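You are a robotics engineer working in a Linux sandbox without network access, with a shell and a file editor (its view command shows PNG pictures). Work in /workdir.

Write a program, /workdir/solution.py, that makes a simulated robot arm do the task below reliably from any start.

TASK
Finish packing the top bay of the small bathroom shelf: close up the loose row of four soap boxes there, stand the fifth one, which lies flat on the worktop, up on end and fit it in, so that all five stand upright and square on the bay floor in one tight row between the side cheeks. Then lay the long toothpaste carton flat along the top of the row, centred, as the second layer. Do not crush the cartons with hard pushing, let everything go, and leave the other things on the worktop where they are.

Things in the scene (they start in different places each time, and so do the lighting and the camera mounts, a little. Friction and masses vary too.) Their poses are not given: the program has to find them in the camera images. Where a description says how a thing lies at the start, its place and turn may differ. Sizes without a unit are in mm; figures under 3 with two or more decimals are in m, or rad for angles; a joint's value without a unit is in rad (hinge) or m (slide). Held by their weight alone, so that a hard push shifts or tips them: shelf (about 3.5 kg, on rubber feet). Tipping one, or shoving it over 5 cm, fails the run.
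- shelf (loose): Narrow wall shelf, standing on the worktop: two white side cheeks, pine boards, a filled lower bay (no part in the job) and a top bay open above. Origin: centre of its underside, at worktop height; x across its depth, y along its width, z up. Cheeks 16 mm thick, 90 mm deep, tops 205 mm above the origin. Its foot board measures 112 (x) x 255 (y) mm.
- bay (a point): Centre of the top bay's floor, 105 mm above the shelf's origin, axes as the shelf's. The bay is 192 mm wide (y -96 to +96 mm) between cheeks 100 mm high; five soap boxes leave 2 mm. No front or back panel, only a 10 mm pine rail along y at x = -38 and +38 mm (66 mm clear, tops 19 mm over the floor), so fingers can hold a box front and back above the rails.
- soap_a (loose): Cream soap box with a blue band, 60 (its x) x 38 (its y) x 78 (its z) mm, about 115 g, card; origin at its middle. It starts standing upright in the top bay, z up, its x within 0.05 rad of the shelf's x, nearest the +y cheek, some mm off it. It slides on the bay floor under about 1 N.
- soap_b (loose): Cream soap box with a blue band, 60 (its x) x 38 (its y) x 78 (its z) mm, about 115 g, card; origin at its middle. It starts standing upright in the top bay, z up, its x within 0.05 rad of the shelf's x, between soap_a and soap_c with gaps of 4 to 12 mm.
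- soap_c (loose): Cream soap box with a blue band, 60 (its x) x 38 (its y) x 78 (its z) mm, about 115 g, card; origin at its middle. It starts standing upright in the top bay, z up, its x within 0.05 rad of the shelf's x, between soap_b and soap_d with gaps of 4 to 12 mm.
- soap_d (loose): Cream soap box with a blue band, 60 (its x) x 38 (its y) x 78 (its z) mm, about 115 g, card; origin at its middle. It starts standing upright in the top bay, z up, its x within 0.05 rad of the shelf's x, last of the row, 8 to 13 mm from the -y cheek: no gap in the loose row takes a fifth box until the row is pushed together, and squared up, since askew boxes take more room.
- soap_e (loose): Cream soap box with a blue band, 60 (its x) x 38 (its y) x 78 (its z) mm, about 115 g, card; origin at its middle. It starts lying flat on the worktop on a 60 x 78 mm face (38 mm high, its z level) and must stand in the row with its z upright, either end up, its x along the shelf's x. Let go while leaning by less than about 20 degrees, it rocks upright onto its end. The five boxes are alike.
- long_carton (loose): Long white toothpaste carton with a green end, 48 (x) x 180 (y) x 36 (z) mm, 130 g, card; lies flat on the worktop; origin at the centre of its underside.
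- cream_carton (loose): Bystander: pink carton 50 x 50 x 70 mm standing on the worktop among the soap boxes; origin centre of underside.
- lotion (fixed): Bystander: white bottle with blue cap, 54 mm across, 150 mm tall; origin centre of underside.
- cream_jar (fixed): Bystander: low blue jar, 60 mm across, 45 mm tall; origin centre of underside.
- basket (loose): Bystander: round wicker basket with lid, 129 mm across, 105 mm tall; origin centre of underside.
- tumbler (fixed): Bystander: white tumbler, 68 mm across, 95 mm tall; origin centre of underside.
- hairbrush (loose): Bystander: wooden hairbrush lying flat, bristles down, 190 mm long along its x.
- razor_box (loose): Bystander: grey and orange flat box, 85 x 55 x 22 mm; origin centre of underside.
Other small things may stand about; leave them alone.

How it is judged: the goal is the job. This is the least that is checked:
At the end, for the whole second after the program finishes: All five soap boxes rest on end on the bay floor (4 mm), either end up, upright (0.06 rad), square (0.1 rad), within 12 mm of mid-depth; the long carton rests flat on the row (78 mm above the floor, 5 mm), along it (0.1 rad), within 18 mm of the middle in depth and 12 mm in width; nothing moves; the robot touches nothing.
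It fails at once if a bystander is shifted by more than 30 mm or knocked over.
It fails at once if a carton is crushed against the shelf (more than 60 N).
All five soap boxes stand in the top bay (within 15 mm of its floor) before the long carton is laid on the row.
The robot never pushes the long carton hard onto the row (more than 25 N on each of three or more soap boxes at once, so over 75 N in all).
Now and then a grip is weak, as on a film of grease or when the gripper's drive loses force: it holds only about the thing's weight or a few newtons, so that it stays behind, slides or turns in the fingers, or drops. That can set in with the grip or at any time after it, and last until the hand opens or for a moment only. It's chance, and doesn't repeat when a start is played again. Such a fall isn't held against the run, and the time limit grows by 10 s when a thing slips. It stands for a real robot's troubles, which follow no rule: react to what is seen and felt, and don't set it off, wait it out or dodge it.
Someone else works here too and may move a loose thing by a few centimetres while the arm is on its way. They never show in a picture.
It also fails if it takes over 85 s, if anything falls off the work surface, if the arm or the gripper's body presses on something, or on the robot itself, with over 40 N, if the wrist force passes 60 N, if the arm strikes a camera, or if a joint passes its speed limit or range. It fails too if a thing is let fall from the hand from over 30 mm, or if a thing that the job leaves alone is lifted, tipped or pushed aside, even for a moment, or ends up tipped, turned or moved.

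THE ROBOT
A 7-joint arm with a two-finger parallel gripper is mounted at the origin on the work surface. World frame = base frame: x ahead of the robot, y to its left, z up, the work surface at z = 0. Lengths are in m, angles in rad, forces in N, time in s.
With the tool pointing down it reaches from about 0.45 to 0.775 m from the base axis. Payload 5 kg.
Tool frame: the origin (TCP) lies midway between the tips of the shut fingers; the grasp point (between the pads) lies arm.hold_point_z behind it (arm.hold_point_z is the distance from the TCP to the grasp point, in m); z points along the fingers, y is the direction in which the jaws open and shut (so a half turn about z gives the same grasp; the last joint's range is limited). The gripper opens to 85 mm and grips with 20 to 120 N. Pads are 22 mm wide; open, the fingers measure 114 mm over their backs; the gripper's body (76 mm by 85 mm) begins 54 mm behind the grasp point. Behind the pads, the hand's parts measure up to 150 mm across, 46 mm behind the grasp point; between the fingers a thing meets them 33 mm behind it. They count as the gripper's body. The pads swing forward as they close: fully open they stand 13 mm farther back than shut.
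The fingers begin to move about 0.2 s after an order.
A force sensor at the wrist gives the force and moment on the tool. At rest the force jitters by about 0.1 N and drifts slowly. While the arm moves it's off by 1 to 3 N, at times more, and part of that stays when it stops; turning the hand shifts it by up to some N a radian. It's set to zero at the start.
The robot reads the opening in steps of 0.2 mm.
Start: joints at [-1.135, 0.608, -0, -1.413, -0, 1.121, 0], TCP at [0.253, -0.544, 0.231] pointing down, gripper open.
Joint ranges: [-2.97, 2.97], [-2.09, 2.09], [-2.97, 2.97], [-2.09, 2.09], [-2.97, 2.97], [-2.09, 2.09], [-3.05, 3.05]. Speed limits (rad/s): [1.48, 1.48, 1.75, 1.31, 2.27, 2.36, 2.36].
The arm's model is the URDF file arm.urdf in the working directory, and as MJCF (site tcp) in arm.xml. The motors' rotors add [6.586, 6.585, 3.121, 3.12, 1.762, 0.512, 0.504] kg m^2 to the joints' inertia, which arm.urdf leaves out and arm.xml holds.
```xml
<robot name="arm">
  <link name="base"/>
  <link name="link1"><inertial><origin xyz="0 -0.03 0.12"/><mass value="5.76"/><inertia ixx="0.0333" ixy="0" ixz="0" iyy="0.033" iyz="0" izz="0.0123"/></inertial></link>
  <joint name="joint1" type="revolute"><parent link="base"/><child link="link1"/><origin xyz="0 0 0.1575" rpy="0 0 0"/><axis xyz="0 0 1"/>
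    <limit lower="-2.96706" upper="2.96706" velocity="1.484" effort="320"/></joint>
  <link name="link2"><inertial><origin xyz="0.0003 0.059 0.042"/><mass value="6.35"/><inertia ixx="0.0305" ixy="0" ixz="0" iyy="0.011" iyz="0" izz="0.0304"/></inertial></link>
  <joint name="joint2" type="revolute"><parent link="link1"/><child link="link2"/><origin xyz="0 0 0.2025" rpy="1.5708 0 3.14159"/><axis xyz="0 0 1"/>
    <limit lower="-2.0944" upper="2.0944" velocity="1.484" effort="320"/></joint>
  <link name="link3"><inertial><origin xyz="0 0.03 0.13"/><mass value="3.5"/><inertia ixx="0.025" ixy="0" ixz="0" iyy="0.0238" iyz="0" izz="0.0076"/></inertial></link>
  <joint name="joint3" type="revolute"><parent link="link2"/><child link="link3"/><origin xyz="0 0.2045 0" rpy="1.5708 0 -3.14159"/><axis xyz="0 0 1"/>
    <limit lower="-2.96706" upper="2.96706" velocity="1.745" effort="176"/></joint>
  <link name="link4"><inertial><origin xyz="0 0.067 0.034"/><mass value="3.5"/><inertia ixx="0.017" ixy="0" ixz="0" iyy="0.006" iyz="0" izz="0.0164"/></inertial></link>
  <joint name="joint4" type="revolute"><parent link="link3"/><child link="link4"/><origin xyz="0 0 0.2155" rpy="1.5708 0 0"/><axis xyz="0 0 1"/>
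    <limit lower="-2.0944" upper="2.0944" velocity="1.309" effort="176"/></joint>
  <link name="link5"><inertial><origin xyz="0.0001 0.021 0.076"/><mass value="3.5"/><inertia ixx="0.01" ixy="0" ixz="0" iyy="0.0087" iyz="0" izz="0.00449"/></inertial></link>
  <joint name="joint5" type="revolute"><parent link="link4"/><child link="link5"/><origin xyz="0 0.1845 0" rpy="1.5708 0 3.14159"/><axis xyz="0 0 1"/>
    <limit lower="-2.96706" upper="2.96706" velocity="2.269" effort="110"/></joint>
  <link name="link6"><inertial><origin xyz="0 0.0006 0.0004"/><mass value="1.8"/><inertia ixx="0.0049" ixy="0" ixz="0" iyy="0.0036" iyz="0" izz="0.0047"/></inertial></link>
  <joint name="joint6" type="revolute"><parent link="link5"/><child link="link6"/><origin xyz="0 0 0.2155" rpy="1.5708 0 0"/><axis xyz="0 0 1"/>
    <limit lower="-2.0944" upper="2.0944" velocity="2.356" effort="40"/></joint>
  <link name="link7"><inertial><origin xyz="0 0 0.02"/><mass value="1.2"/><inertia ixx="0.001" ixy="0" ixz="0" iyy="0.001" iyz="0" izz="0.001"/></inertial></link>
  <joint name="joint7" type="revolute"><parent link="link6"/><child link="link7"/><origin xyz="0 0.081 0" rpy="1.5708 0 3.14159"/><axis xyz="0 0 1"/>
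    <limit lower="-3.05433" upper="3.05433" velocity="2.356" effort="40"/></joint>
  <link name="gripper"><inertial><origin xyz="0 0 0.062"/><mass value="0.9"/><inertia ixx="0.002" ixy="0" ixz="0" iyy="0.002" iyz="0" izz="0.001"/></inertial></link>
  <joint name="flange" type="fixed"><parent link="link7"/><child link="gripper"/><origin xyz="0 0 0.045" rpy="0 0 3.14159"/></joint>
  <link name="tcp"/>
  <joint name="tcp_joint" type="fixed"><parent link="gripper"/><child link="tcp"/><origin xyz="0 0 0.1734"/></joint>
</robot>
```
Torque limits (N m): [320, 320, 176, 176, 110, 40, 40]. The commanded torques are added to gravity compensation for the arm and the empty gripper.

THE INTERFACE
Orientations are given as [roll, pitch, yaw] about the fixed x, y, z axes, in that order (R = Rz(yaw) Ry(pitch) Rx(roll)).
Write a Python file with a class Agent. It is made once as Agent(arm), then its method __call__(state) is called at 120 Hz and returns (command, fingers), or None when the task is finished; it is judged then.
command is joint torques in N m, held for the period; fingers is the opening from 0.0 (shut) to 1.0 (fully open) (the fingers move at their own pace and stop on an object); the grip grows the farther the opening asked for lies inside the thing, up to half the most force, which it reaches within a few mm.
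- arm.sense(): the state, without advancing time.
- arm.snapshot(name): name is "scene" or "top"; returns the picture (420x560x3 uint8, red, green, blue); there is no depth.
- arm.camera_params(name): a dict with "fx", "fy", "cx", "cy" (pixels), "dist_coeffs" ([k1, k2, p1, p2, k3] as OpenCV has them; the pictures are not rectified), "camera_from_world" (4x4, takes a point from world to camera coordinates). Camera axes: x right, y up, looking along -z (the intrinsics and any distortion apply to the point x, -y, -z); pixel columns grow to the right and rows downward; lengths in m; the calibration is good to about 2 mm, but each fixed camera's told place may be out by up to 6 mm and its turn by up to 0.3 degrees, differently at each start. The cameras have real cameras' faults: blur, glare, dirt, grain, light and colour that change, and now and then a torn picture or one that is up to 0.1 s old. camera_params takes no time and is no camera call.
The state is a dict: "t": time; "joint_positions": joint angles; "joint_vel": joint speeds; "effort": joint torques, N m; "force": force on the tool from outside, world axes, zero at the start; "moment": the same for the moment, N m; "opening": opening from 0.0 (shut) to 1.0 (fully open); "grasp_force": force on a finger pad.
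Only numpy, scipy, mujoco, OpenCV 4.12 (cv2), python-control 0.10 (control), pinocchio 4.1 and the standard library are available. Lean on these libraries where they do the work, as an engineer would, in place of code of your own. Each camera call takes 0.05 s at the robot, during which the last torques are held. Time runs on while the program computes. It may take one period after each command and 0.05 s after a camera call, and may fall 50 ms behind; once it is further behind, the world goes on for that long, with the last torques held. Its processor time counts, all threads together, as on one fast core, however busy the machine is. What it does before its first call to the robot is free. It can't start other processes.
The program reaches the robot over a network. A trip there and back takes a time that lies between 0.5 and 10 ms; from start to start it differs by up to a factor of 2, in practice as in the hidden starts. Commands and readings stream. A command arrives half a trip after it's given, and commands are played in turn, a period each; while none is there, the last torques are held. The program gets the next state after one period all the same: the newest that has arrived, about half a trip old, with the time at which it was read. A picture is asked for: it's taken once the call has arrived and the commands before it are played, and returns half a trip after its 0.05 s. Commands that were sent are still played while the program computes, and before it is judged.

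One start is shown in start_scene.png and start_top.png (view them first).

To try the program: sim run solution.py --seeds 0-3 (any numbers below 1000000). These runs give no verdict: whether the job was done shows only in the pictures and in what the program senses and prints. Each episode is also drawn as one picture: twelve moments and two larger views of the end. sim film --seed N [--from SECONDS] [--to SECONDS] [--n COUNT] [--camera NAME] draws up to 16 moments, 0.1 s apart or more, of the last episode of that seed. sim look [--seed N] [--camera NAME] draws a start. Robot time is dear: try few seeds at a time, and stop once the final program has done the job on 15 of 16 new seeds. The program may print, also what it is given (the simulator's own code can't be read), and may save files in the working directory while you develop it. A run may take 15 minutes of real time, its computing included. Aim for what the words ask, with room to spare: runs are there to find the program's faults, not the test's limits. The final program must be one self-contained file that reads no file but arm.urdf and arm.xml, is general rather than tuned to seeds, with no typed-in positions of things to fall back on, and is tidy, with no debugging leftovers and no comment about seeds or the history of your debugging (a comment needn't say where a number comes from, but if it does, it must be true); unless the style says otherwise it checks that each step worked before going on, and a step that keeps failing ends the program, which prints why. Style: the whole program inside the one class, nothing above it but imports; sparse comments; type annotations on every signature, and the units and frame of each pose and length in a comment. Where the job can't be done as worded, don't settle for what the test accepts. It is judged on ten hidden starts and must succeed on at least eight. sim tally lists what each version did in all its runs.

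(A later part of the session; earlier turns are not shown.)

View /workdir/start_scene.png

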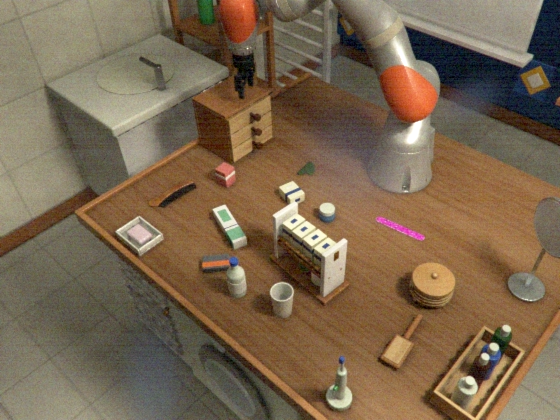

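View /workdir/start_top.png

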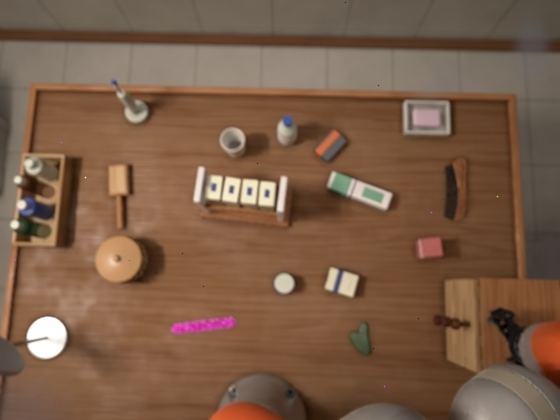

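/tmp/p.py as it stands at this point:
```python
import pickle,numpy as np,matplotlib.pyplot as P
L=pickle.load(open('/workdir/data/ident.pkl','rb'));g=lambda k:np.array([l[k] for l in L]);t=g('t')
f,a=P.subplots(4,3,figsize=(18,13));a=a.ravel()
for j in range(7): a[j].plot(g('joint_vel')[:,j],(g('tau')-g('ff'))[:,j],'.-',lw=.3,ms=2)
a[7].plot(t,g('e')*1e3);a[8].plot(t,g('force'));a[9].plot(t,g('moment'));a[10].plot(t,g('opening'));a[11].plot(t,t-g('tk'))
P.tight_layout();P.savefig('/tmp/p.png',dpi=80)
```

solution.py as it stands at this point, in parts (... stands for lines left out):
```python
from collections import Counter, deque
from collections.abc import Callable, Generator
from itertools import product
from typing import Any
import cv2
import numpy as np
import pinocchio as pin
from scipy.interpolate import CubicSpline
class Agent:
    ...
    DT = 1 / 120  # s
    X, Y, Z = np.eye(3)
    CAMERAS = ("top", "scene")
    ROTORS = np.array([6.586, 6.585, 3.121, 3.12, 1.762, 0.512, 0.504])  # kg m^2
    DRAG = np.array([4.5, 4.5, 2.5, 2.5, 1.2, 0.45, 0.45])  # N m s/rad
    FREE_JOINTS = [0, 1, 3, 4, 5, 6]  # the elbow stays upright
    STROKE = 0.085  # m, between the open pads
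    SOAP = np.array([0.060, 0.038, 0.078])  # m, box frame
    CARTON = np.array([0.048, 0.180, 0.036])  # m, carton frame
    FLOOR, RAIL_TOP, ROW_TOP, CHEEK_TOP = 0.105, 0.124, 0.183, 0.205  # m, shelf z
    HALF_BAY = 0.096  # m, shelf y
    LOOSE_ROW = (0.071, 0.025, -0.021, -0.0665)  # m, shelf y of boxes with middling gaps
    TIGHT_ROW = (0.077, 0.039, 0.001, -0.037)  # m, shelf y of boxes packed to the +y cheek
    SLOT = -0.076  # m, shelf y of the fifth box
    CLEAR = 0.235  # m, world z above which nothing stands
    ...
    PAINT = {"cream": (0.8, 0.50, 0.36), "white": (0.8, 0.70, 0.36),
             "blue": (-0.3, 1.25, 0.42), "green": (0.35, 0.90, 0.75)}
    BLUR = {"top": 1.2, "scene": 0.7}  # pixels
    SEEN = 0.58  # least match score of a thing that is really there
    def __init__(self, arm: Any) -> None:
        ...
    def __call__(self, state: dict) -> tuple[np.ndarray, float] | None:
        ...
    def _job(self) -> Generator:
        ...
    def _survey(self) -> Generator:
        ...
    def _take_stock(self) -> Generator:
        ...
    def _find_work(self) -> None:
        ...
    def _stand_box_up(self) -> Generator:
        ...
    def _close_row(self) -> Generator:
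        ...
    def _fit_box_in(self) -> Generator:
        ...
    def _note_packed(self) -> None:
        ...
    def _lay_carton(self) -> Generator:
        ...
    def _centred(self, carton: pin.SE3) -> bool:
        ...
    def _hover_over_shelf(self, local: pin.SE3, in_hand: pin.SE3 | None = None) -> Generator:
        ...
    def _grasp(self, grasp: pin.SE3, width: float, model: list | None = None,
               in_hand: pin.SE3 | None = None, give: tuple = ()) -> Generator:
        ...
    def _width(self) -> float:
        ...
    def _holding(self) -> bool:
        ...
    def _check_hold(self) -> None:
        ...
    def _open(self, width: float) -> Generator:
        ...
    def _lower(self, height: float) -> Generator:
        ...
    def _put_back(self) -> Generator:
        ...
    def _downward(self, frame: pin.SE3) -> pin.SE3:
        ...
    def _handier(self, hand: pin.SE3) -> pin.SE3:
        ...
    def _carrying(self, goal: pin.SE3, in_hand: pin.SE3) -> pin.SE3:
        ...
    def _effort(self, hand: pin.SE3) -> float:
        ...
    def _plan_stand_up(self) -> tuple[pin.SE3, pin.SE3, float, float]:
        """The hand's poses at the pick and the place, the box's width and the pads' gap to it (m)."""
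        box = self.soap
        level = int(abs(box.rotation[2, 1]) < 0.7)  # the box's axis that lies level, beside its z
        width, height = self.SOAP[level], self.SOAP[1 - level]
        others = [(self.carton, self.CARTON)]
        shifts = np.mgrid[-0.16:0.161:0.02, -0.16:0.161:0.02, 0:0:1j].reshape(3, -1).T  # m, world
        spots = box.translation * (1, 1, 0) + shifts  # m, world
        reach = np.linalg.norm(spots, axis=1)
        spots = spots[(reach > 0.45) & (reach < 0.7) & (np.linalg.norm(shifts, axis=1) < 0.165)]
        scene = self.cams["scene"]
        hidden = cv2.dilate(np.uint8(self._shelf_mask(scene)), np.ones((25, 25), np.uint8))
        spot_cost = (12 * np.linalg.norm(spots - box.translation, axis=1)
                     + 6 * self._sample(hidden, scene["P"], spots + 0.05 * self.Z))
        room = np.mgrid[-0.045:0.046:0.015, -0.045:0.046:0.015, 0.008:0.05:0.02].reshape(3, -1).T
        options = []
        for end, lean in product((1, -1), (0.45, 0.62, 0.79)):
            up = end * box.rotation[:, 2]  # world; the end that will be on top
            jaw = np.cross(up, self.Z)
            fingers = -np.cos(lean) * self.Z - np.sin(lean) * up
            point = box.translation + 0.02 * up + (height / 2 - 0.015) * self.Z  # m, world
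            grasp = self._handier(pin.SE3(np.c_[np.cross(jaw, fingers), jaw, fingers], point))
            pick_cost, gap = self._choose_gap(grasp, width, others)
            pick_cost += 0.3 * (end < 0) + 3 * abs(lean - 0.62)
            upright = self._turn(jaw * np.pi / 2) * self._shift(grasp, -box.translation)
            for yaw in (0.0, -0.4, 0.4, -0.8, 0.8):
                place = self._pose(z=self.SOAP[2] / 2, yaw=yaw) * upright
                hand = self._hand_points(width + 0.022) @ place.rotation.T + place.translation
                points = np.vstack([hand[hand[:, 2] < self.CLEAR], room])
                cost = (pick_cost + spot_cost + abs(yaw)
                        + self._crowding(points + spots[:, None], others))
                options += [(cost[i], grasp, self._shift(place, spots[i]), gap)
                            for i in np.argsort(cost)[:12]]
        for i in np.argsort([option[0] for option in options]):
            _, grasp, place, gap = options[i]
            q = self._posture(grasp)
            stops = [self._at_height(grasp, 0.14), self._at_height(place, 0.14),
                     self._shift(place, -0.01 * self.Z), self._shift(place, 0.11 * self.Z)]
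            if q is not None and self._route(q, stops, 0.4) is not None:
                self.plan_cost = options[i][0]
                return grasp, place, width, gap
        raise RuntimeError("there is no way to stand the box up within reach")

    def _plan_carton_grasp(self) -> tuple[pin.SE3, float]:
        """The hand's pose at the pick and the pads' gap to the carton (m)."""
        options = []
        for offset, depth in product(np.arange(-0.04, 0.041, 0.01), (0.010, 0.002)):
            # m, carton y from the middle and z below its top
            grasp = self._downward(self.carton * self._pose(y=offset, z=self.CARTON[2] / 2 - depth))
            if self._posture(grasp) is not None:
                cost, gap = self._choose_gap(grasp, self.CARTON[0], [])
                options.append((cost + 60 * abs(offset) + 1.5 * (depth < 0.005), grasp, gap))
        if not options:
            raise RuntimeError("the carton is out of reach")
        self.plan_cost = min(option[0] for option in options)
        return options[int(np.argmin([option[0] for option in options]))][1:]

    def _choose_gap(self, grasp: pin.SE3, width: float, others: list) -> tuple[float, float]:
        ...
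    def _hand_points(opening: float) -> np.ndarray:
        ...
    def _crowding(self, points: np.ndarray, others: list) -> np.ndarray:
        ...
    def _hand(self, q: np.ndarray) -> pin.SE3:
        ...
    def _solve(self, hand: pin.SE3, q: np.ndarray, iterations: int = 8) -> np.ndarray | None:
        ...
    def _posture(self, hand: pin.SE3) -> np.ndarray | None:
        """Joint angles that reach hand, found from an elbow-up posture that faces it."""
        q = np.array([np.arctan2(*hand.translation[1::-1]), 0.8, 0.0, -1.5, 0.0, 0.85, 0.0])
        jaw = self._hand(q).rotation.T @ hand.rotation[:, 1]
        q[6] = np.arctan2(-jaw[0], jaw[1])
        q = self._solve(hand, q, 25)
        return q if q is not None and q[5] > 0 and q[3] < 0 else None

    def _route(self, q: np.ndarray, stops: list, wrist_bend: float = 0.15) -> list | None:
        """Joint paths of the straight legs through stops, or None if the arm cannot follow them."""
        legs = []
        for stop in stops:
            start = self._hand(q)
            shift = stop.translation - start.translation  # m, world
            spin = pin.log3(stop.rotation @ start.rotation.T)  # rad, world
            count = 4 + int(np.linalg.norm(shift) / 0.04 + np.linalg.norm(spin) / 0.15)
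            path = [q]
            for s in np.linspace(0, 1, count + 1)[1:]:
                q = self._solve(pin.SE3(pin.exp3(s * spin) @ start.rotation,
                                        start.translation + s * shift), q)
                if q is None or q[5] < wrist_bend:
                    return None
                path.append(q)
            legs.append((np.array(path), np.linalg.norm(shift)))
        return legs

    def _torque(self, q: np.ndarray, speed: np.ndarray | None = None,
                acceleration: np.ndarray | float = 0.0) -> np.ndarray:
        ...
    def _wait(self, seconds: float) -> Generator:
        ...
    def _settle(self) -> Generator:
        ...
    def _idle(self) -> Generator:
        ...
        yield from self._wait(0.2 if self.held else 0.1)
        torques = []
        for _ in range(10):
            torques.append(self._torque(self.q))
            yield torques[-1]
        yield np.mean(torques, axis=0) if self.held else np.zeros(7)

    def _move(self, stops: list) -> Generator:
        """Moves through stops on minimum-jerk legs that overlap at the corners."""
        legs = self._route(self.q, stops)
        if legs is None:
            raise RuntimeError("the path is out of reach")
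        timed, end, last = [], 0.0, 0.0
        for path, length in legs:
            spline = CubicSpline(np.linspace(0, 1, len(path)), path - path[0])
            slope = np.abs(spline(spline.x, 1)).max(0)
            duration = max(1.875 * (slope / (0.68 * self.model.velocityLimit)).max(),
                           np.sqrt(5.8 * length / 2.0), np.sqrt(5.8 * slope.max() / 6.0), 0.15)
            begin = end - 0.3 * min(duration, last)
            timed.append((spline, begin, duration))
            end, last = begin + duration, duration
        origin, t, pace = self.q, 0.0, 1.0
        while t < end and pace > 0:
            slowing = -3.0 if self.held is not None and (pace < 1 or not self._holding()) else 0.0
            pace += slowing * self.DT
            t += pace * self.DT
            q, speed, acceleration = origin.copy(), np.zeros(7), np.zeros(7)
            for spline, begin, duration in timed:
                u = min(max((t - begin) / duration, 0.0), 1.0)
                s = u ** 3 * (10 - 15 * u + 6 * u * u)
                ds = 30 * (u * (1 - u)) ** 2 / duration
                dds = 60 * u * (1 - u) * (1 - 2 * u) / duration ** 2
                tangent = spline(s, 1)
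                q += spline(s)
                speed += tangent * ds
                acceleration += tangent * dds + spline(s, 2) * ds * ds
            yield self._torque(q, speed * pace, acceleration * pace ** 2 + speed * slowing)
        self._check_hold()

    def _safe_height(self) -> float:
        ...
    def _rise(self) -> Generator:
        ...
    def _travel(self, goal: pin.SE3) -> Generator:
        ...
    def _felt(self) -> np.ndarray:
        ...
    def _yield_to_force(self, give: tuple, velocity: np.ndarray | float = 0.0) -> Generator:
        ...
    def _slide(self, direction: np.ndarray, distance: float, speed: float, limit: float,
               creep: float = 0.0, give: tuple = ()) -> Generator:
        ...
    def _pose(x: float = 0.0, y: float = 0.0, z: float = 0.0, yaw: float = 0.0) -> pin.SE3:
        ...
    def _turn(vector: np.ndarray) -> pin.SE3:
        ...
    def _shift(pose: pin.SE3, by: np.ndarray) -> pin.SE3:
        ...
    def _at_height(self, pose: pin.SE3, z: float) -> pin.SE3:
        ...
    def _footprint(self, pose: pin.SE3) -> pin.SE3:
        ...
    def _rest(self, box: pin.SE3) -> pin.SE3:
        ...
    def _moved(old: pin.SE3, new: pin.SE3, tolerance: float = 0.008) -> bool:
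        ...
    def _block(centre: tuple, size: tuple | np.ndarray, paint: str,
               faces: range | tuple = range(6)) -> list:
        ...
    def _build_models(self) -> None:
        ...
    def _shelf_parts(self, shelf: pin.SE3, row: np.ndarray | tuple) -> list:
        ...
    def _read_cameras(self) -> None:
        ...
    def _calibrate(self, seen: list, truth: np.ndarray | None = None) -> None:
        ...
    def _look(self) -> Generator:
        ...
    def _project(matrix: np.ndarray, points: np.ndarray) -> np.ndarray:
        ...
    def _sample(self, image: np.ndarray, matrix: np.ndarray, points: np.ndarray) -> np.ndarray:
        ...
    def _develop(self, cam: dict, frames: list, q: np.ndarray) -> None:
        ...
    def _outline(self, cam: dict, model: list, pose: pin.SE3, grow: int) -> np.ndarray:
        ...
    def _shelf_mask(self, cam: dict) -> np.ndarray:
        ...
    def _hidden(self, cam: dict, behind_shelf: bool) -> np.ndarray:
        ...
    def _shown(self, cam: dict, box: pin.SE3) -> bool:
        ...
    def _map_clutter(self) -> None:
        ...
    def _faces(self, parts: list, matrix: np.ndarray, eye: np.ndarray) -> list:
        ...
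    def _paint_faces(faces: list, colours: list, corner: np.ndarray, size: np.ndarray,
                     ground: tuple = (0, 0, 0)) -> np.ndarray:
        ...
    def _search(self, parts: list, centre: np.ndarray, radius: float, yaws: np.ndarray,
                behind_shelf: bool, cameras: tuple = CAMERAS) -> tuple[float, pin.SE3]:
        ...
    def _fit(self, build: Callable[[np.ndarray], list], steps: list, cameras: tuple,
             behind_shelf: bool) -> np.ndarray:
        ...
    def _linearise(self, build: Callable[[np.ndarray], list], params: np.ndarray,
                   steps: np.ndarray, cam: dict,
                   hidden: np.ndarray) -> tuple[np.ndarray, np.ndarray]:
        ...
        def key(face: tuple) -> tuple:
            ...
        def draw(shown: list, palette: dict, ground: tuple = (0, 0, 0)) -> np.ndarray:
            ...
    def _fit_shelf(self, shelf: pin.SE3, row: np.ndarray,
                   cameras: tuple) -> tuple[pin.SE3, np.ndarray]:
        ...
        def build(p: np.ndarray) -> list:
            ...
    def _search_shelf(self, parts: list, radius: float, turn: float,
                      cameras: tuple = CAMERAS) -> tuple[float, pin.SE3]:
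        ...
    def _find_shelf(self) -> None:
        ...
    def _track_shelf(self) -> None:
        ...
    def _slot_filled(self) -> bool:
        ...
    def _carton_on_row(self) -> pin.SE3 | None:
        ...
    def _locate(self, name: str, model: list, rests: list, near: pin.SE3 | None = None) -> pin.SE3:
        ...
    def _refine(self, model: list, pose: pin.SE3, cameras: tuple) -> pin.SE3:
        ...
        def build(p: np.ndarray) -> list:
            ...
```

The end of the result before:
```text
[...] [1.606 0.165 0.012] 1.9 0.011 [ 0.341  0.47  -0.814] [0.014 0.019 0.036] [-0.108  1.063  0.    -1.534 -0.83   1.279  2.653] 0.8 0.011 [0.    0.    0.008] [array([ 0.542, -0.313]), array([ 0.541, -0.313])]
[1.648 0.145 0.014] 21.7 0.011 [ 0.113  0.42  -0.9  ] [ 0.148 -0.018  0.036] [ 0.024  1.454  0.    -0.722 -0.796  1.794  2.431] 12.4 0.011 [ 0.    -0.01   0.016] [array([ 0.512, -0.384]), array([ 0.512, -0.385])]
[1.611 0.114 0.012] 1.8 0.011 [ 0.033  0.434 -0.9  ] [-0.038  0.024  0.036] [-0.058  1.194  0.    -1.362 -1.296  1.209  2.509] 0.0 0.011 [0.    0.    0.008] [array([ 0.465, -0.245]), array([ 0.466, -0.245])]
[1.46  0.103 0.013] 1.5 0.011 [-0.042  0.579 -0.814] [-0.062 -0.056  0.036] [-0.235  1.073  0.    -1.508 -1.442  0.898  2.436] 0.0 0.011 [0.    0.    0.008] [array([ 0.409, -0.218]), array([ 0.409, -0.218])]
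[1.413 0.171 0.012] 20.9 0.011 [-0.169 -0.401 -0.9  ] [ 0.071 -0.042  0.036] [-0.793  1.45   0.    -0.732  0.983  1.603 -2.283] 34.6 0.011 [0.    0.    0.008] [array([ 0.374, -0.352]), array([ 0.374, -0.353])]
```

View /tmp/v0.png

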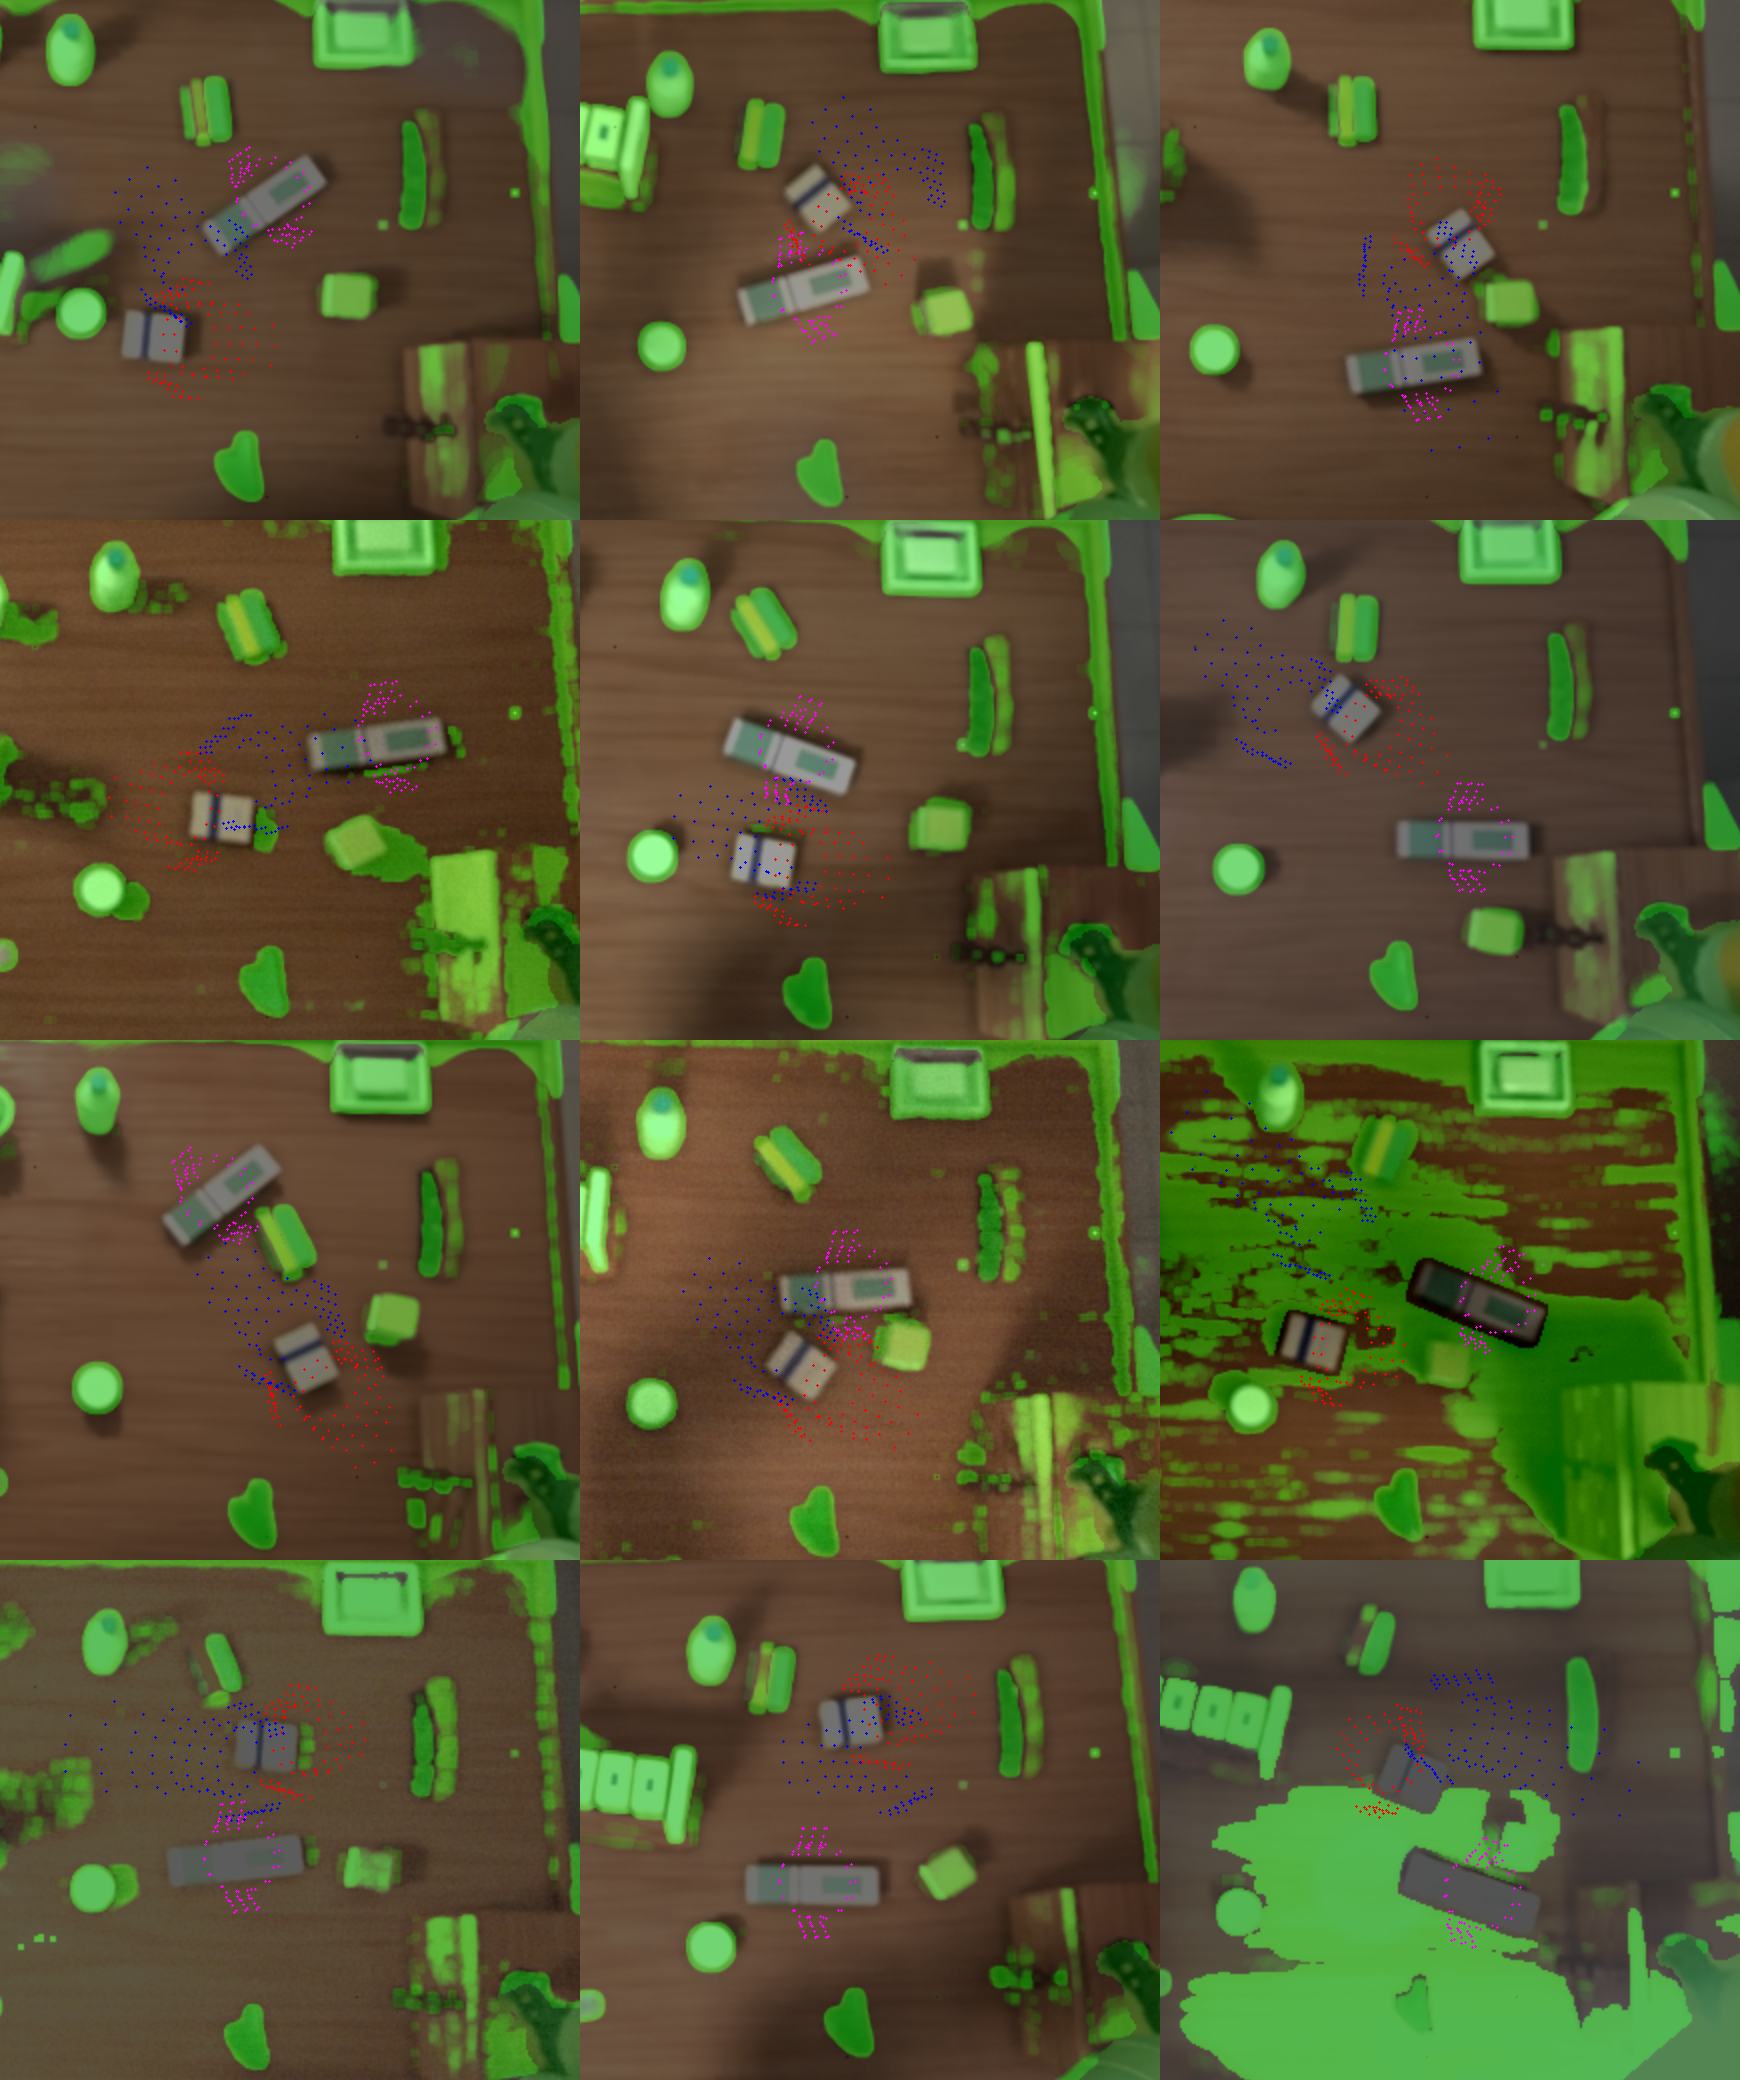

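```bash
cd /workdir; python - <<'E'
s=open('solution.py').read()
a=s.index("        for i in np.argsort([option[0] for option in options]):\n            _, grasp, place"); b=s.index('        raise RuntimeError("there is no way')
s=s[:a]+'''        for i, flip in product(np.argsort([option[0] for option in options]), (0.0, np.pi)):
            grasp, place = (pose * self._pose(yaw=flip) for pose in options[i][1:3])
            q = self._posture(grasp)
            stops = [self._at_height(grasp, 0.14), self._at_height(place, 0.14),
                     self._shift(place, -0.02 * self.Z), self._shift(place, 0.11 * self.Z)]
            legs = None if q is None else self._route(q, stops)
            if legs is not None:
                path = np.vstack([leg[0] for leg in legs])  # rad
                if path[:, 5].min() > 0.4 and path[:, 3].max() < -0.6 and abs(path[:, 6]).max() < 2.9:
                    return grasp, place, width, options[i][3]
'''+s[b:]
s=s.replace("stops: list, wrist_bend: float = 0.15)","stops: list)").replace("q[5] < wrist_bend","q[5] < 0.15")
s=s.replace("        self.plan_cost = min(option[0] for option in options)\n","")
open('solution.py','w').write(s)
E
cat > dbg_tail.py <<'E'

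import pickle, time, os
Base=Agent
class Agent(Base):
    def __init__(s,arm):
        super().__init__(arm); s.log=[]; s.looks=[]; s.id=str(time.time_ns())[-12:-4]; print('id',s.id)
    def P(s,*a):
        with np.printoptions(precision=1,suppress=True): print(f"[{s.state['t']:.1f}]",*a)
    def xy(s,p): return np.r_[p.translation,pin.rpy.matrixToRpy(s._footprint(p).rotation)[2]]*1e3
    def __call__(s,st):
        try: r=super().__call__(st)
        except Exception:
            import traceback; print(traceback.format_exc()); r=None
        s.log.append(np.r_[st['t'],st['force'],st['moment'],st['opening'],st['grasp_force'],st['joint_positions'],s.q])
        if r is None or st['t']>84 and len(s.log)%60==0: pickle.dump((np.array(s.log),s.looks),open(f'data/r{s.id}.pkl','wb'))
        return r
    def _develop(s,cam,frames,q):
        super()._develop(cam,frames,q)
        s.looks.append(dict(t=s.state['t'],im=cam['image'].clip(0,255).astype('u1'),arm=cam['arm'],P=cam['P'].copy(),eye=cam['eye'].copy(),K=cam['K'],q=q.copy(),shelf=getattr(s,'shelf',pin.SE3.Identity()).homogeneous))
    def _search(s,*a,**k):
        r=super()._search(*a,**k); s.sc=r[0]; s.scs=getattr(s,'scs',[])[-2:]+[round(r[0],2)]; return r
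    def _locate(s,n,m,r,near=None):
        try: p=super()._locate(n,m,r,near)
        except RuntimeError: s.P('locate fail',n,s.scs); raise
        s.P('loc',n,round(s.sc,2),s.xy(p),'' if near is None else s.xy(p)-s.xy(near)); return p
    def _track_shelf(s):
        super()._track_shelf(); s.P('shelf',round(s.sc,2),s.xy(s.shelf),s.row*1e3)
    def _slot_filled(s):
        r=super()._slot_filled(); s.P('slot',s.scs); return r
    def _centred(s,c):
        s.P('carton on row',round(s.sc,2),s.xy(s.shelf.actInv(c))); return super()._centred(c)
    def _slide(s,d,dist,sp,lim,**k):
        r=yield from super()._slide(d,dist,sp,lim,**k)
        if r[0] or k.get('creep'): s.P('slide',d,round(dist*1e3,1),r[0],round(r[1]*1e3,1),'F',s._felt(),'at',s.shelf.actInv(s._hand(s.q).translation)*1e3)
        return r
    def _grasp(s,*a,**k):
        yield from super()._grasp(*a,**k); s.P('grip',round(s._width()*1e3,1),round(s.state['grasp_force']),s._felt())
E
cat > mk.sh <<'E'
cat solution.py dbg_tail.py > dbg.py
E
sh mk.sh; time sim run dbg.py --seeds 0
```

```text
seed 0: ran (45.27 s, 9.18 s of it while the program computed)
  peaks (forces smoothed over 0.04 s; joint_speed as a share of its limit): {'wrist_N': 12.19, 'joint_speed': 0.65}
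  printed:
    id 56039505
    [0.2] shelf 0.83 [ 466.4  151.9    0.  -241.2] [ 70.8  25.4 -23.3 -67.3]
    [0.2] loc soap box 0.91 [ 396.  -145.3   19.  3039.2] 
    [0.2] loc carton 0.94 [ 588.2 -305.3   18.   611.3] 
    [0.2] shelf 0.83 [ 465.8  152.1    0.  -242.3] [ 71.   25.5 -23.4 -67.2]
    [4.1] loc soap box 0.89 [ 395.  -145.2   19.  3037.8] [-0.2 -0.1  0.  -8.2]
    [6.1] grip 58.9 65 [-1.1 -1.3  8.4]
    [11.2] slide [-0. -0. -1.] 37.0 True 24.2 F [0.5 0.6 6.5] at [  82.7 -365.6   59.8]
    [12.3] locate fail standing box [0.83, 0.89, 0.56]
    12.3 s, stand box up: the standing box is not to be seen
    [13.4] shelf 0.77 [ 465.8  152.2    0.  -242.2] [ 70.8  25.5 -23.1 -67.3]
    [13.4] loc soap box 0.86 [453.3 -19.3  39.  856.2] 
    [17.2] shelf 0.77 [ 465.7  152.2    0.  -240.8] [ 71.2  24.9 -24.3 -68.2]
    [19.3] grip 58.7 64 [-0.3 -0.  -1. ]
    [21.2] slide [0.2 1.  0. ] 37.2 False 37.2 F [-0.4 -2.3  0.1] at [ -0.  -31.  171.4]
    [22.6] shelf 0.7 [ 465.1  152.9    0.  -249.3] [ 73.9  35.5  -2.2 -40.5]
    22.6 s, close row: the row is not tight yet
    [23.3] shelf 0.7 [ 465.2  153.1    0.  -248.7] [ 73.7  35.3  -2.4 -40.9]
    [23.3] loc soap box 0.89 [ 450.1 -227.1   39.  2250.7] 
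    [25.8] shelf 0.67 [ 465.   152.6    0.  -249.2] [ 74.4  35.9  -2.1 -40.6]
    [27.8] grip 58.7 64 [ 0.   0.1 -0.9]
    [28.1] slide [0.2 1.  0. ] 9.6 True 0.4 F [-1.3 -9.8  1.9] at [ -0.  -40.2 171.4]
    [29.4] shelf 0.74 [ 465.   152.7    0.  -249.1] [ 74.4  36.   -2.  -40.3]
    29.4 s, close row: the row is not tight yet
    [30.1] shelf 0.73 [ 464.9  152.7    0.  -249.7] [ 74.4  36.   -1.9 -40.4]
    [30.1] loc soap box 0.89 [ 450.  -227.1   39.  2250.6] 
    [32.8] shelf 0.69 [ 464.8  153.3    0.  -254.6] [ 73.5  35.3  -2.3 -40.6]
    [34.8] grip 58.7 64 [ 0.2 -0.1 -0.6]
    [35.1] slide [0.3 1.  0. ] 9.6 True 0.3 F [ -0.9 -10.    1.9] at [ -0.  -40.3 171.5]
    [36.5] shelf 0.72 [ 464.9  152.6    0.  -249.7] [ 74.9  35.8  -2.3 -40.4]
    36.5 s, close row: the row is not tight yet
    [37.2] shelf 0.72 [ 464.9  152.7    0.  -248.2] [ 75.   35.8  -2.4 -40.4]
    [37.2] loc soap box 0.89 [ 450.2 -227.1   39.  2251.9] 
    [39.9] shelf 0.67 [ 464.7  152.5    0.  -251.6] [ 75.2  36.1  -2.3 -40.2]
    [41.9] grip 58.7 64 [ 0.1 -0.  -1. ]
    [42.2] slide [0.2 1.  0. ] 9.2 True 0.3 F [ -0.8 -10.    1.9] at [ -0.1 -39.9 171.4]
    [43.6] shelf 0.72 [ 464.8  152.6    0.  -250.6] [ 74.7  35.9  -1.8 -40. ]
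    43.6 s, close row: the row is not tight yet
    Giving up: the step 'close row' keeps failing.
seed 0 drawn, picture: /workdir/pics/film_14_0.png
1 run

real	0m58.726s
user	0m0.014s
sys	0m0.007s
```

View /workdir/pics/film_14_0.png

```bash
cd /workdir; cat > /tmp/pl.py <<'E'
import sys,pickle,numpy as np,matplotlib.pyplot as P,cv2,os
os.chdir('/workdir');sys.path.insert(0,'.')
from solution import Agent
class A:hold_point_z=.0187
a=Agent(A())
L,K=pickle.load(open(f'data/r{sys.argv[1]}.pkl','rb'));t0,t1=map(float,sys.argv[2:4]);L=L[(L[:,0]>t0)&(L[:,0]<t1)];t=L[:,0]
H=np.array([a._hand(q).translation for q in L[:,9:16]]);R=np.array([a._hand(q).translation for q in L[:,16:23]])
f,x=P.subplots(4,1,figsize=(16,10),sharex=True)
x[0].plot(t,L[:,1:4]);x[1].plot(t,L[:,7]*85,t,L[:,8]);x[2].plot(t,H*1e3);x[3].plot(t,((R-H)*1e3).clip(-4,4))
for y in x:y.grid()
P.tight_layout();P.savefig('/tmp/p.png',dpi=80)
E
python /tmp/pl.py 56039505 0 30
cat > /tmp/lk.py <<'E'
import sys,pickle,numpy as np,cv2
L,K=pickle.load(open(f'/workdir/data/r{sys.argv[1]}.pkl','rb'));rows=[]
for t in map(float,sys.argv[2:]):
    i=int(np.argmin([abs(k['t']-t) for k in K[::2]]))*2;r=[]
    for k in K[i:i+2]:
        im=(k['im']*min(3,110/k['im'].mean())).clip(0,255).astype('u1')[:,:,::-1].copy();c,_=cv2.findContours(k['arm'],0,2);cv2.drawContours(im,c,-1,(0,255,0),1)
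        r.append(cv2.resize(im[80:360,100:480],None,fx=2,fy=2,interpolation=cv2.INTER_CUBIC))
    rows.append(np.hstack(r))
cv2.imwrite('/tmp/l.png',np.vstack(rows))
E
python /tmp/lk.py 56039505 12.3 17.2 22.6
```

View /tmp/p.png

View /tmp/l.png

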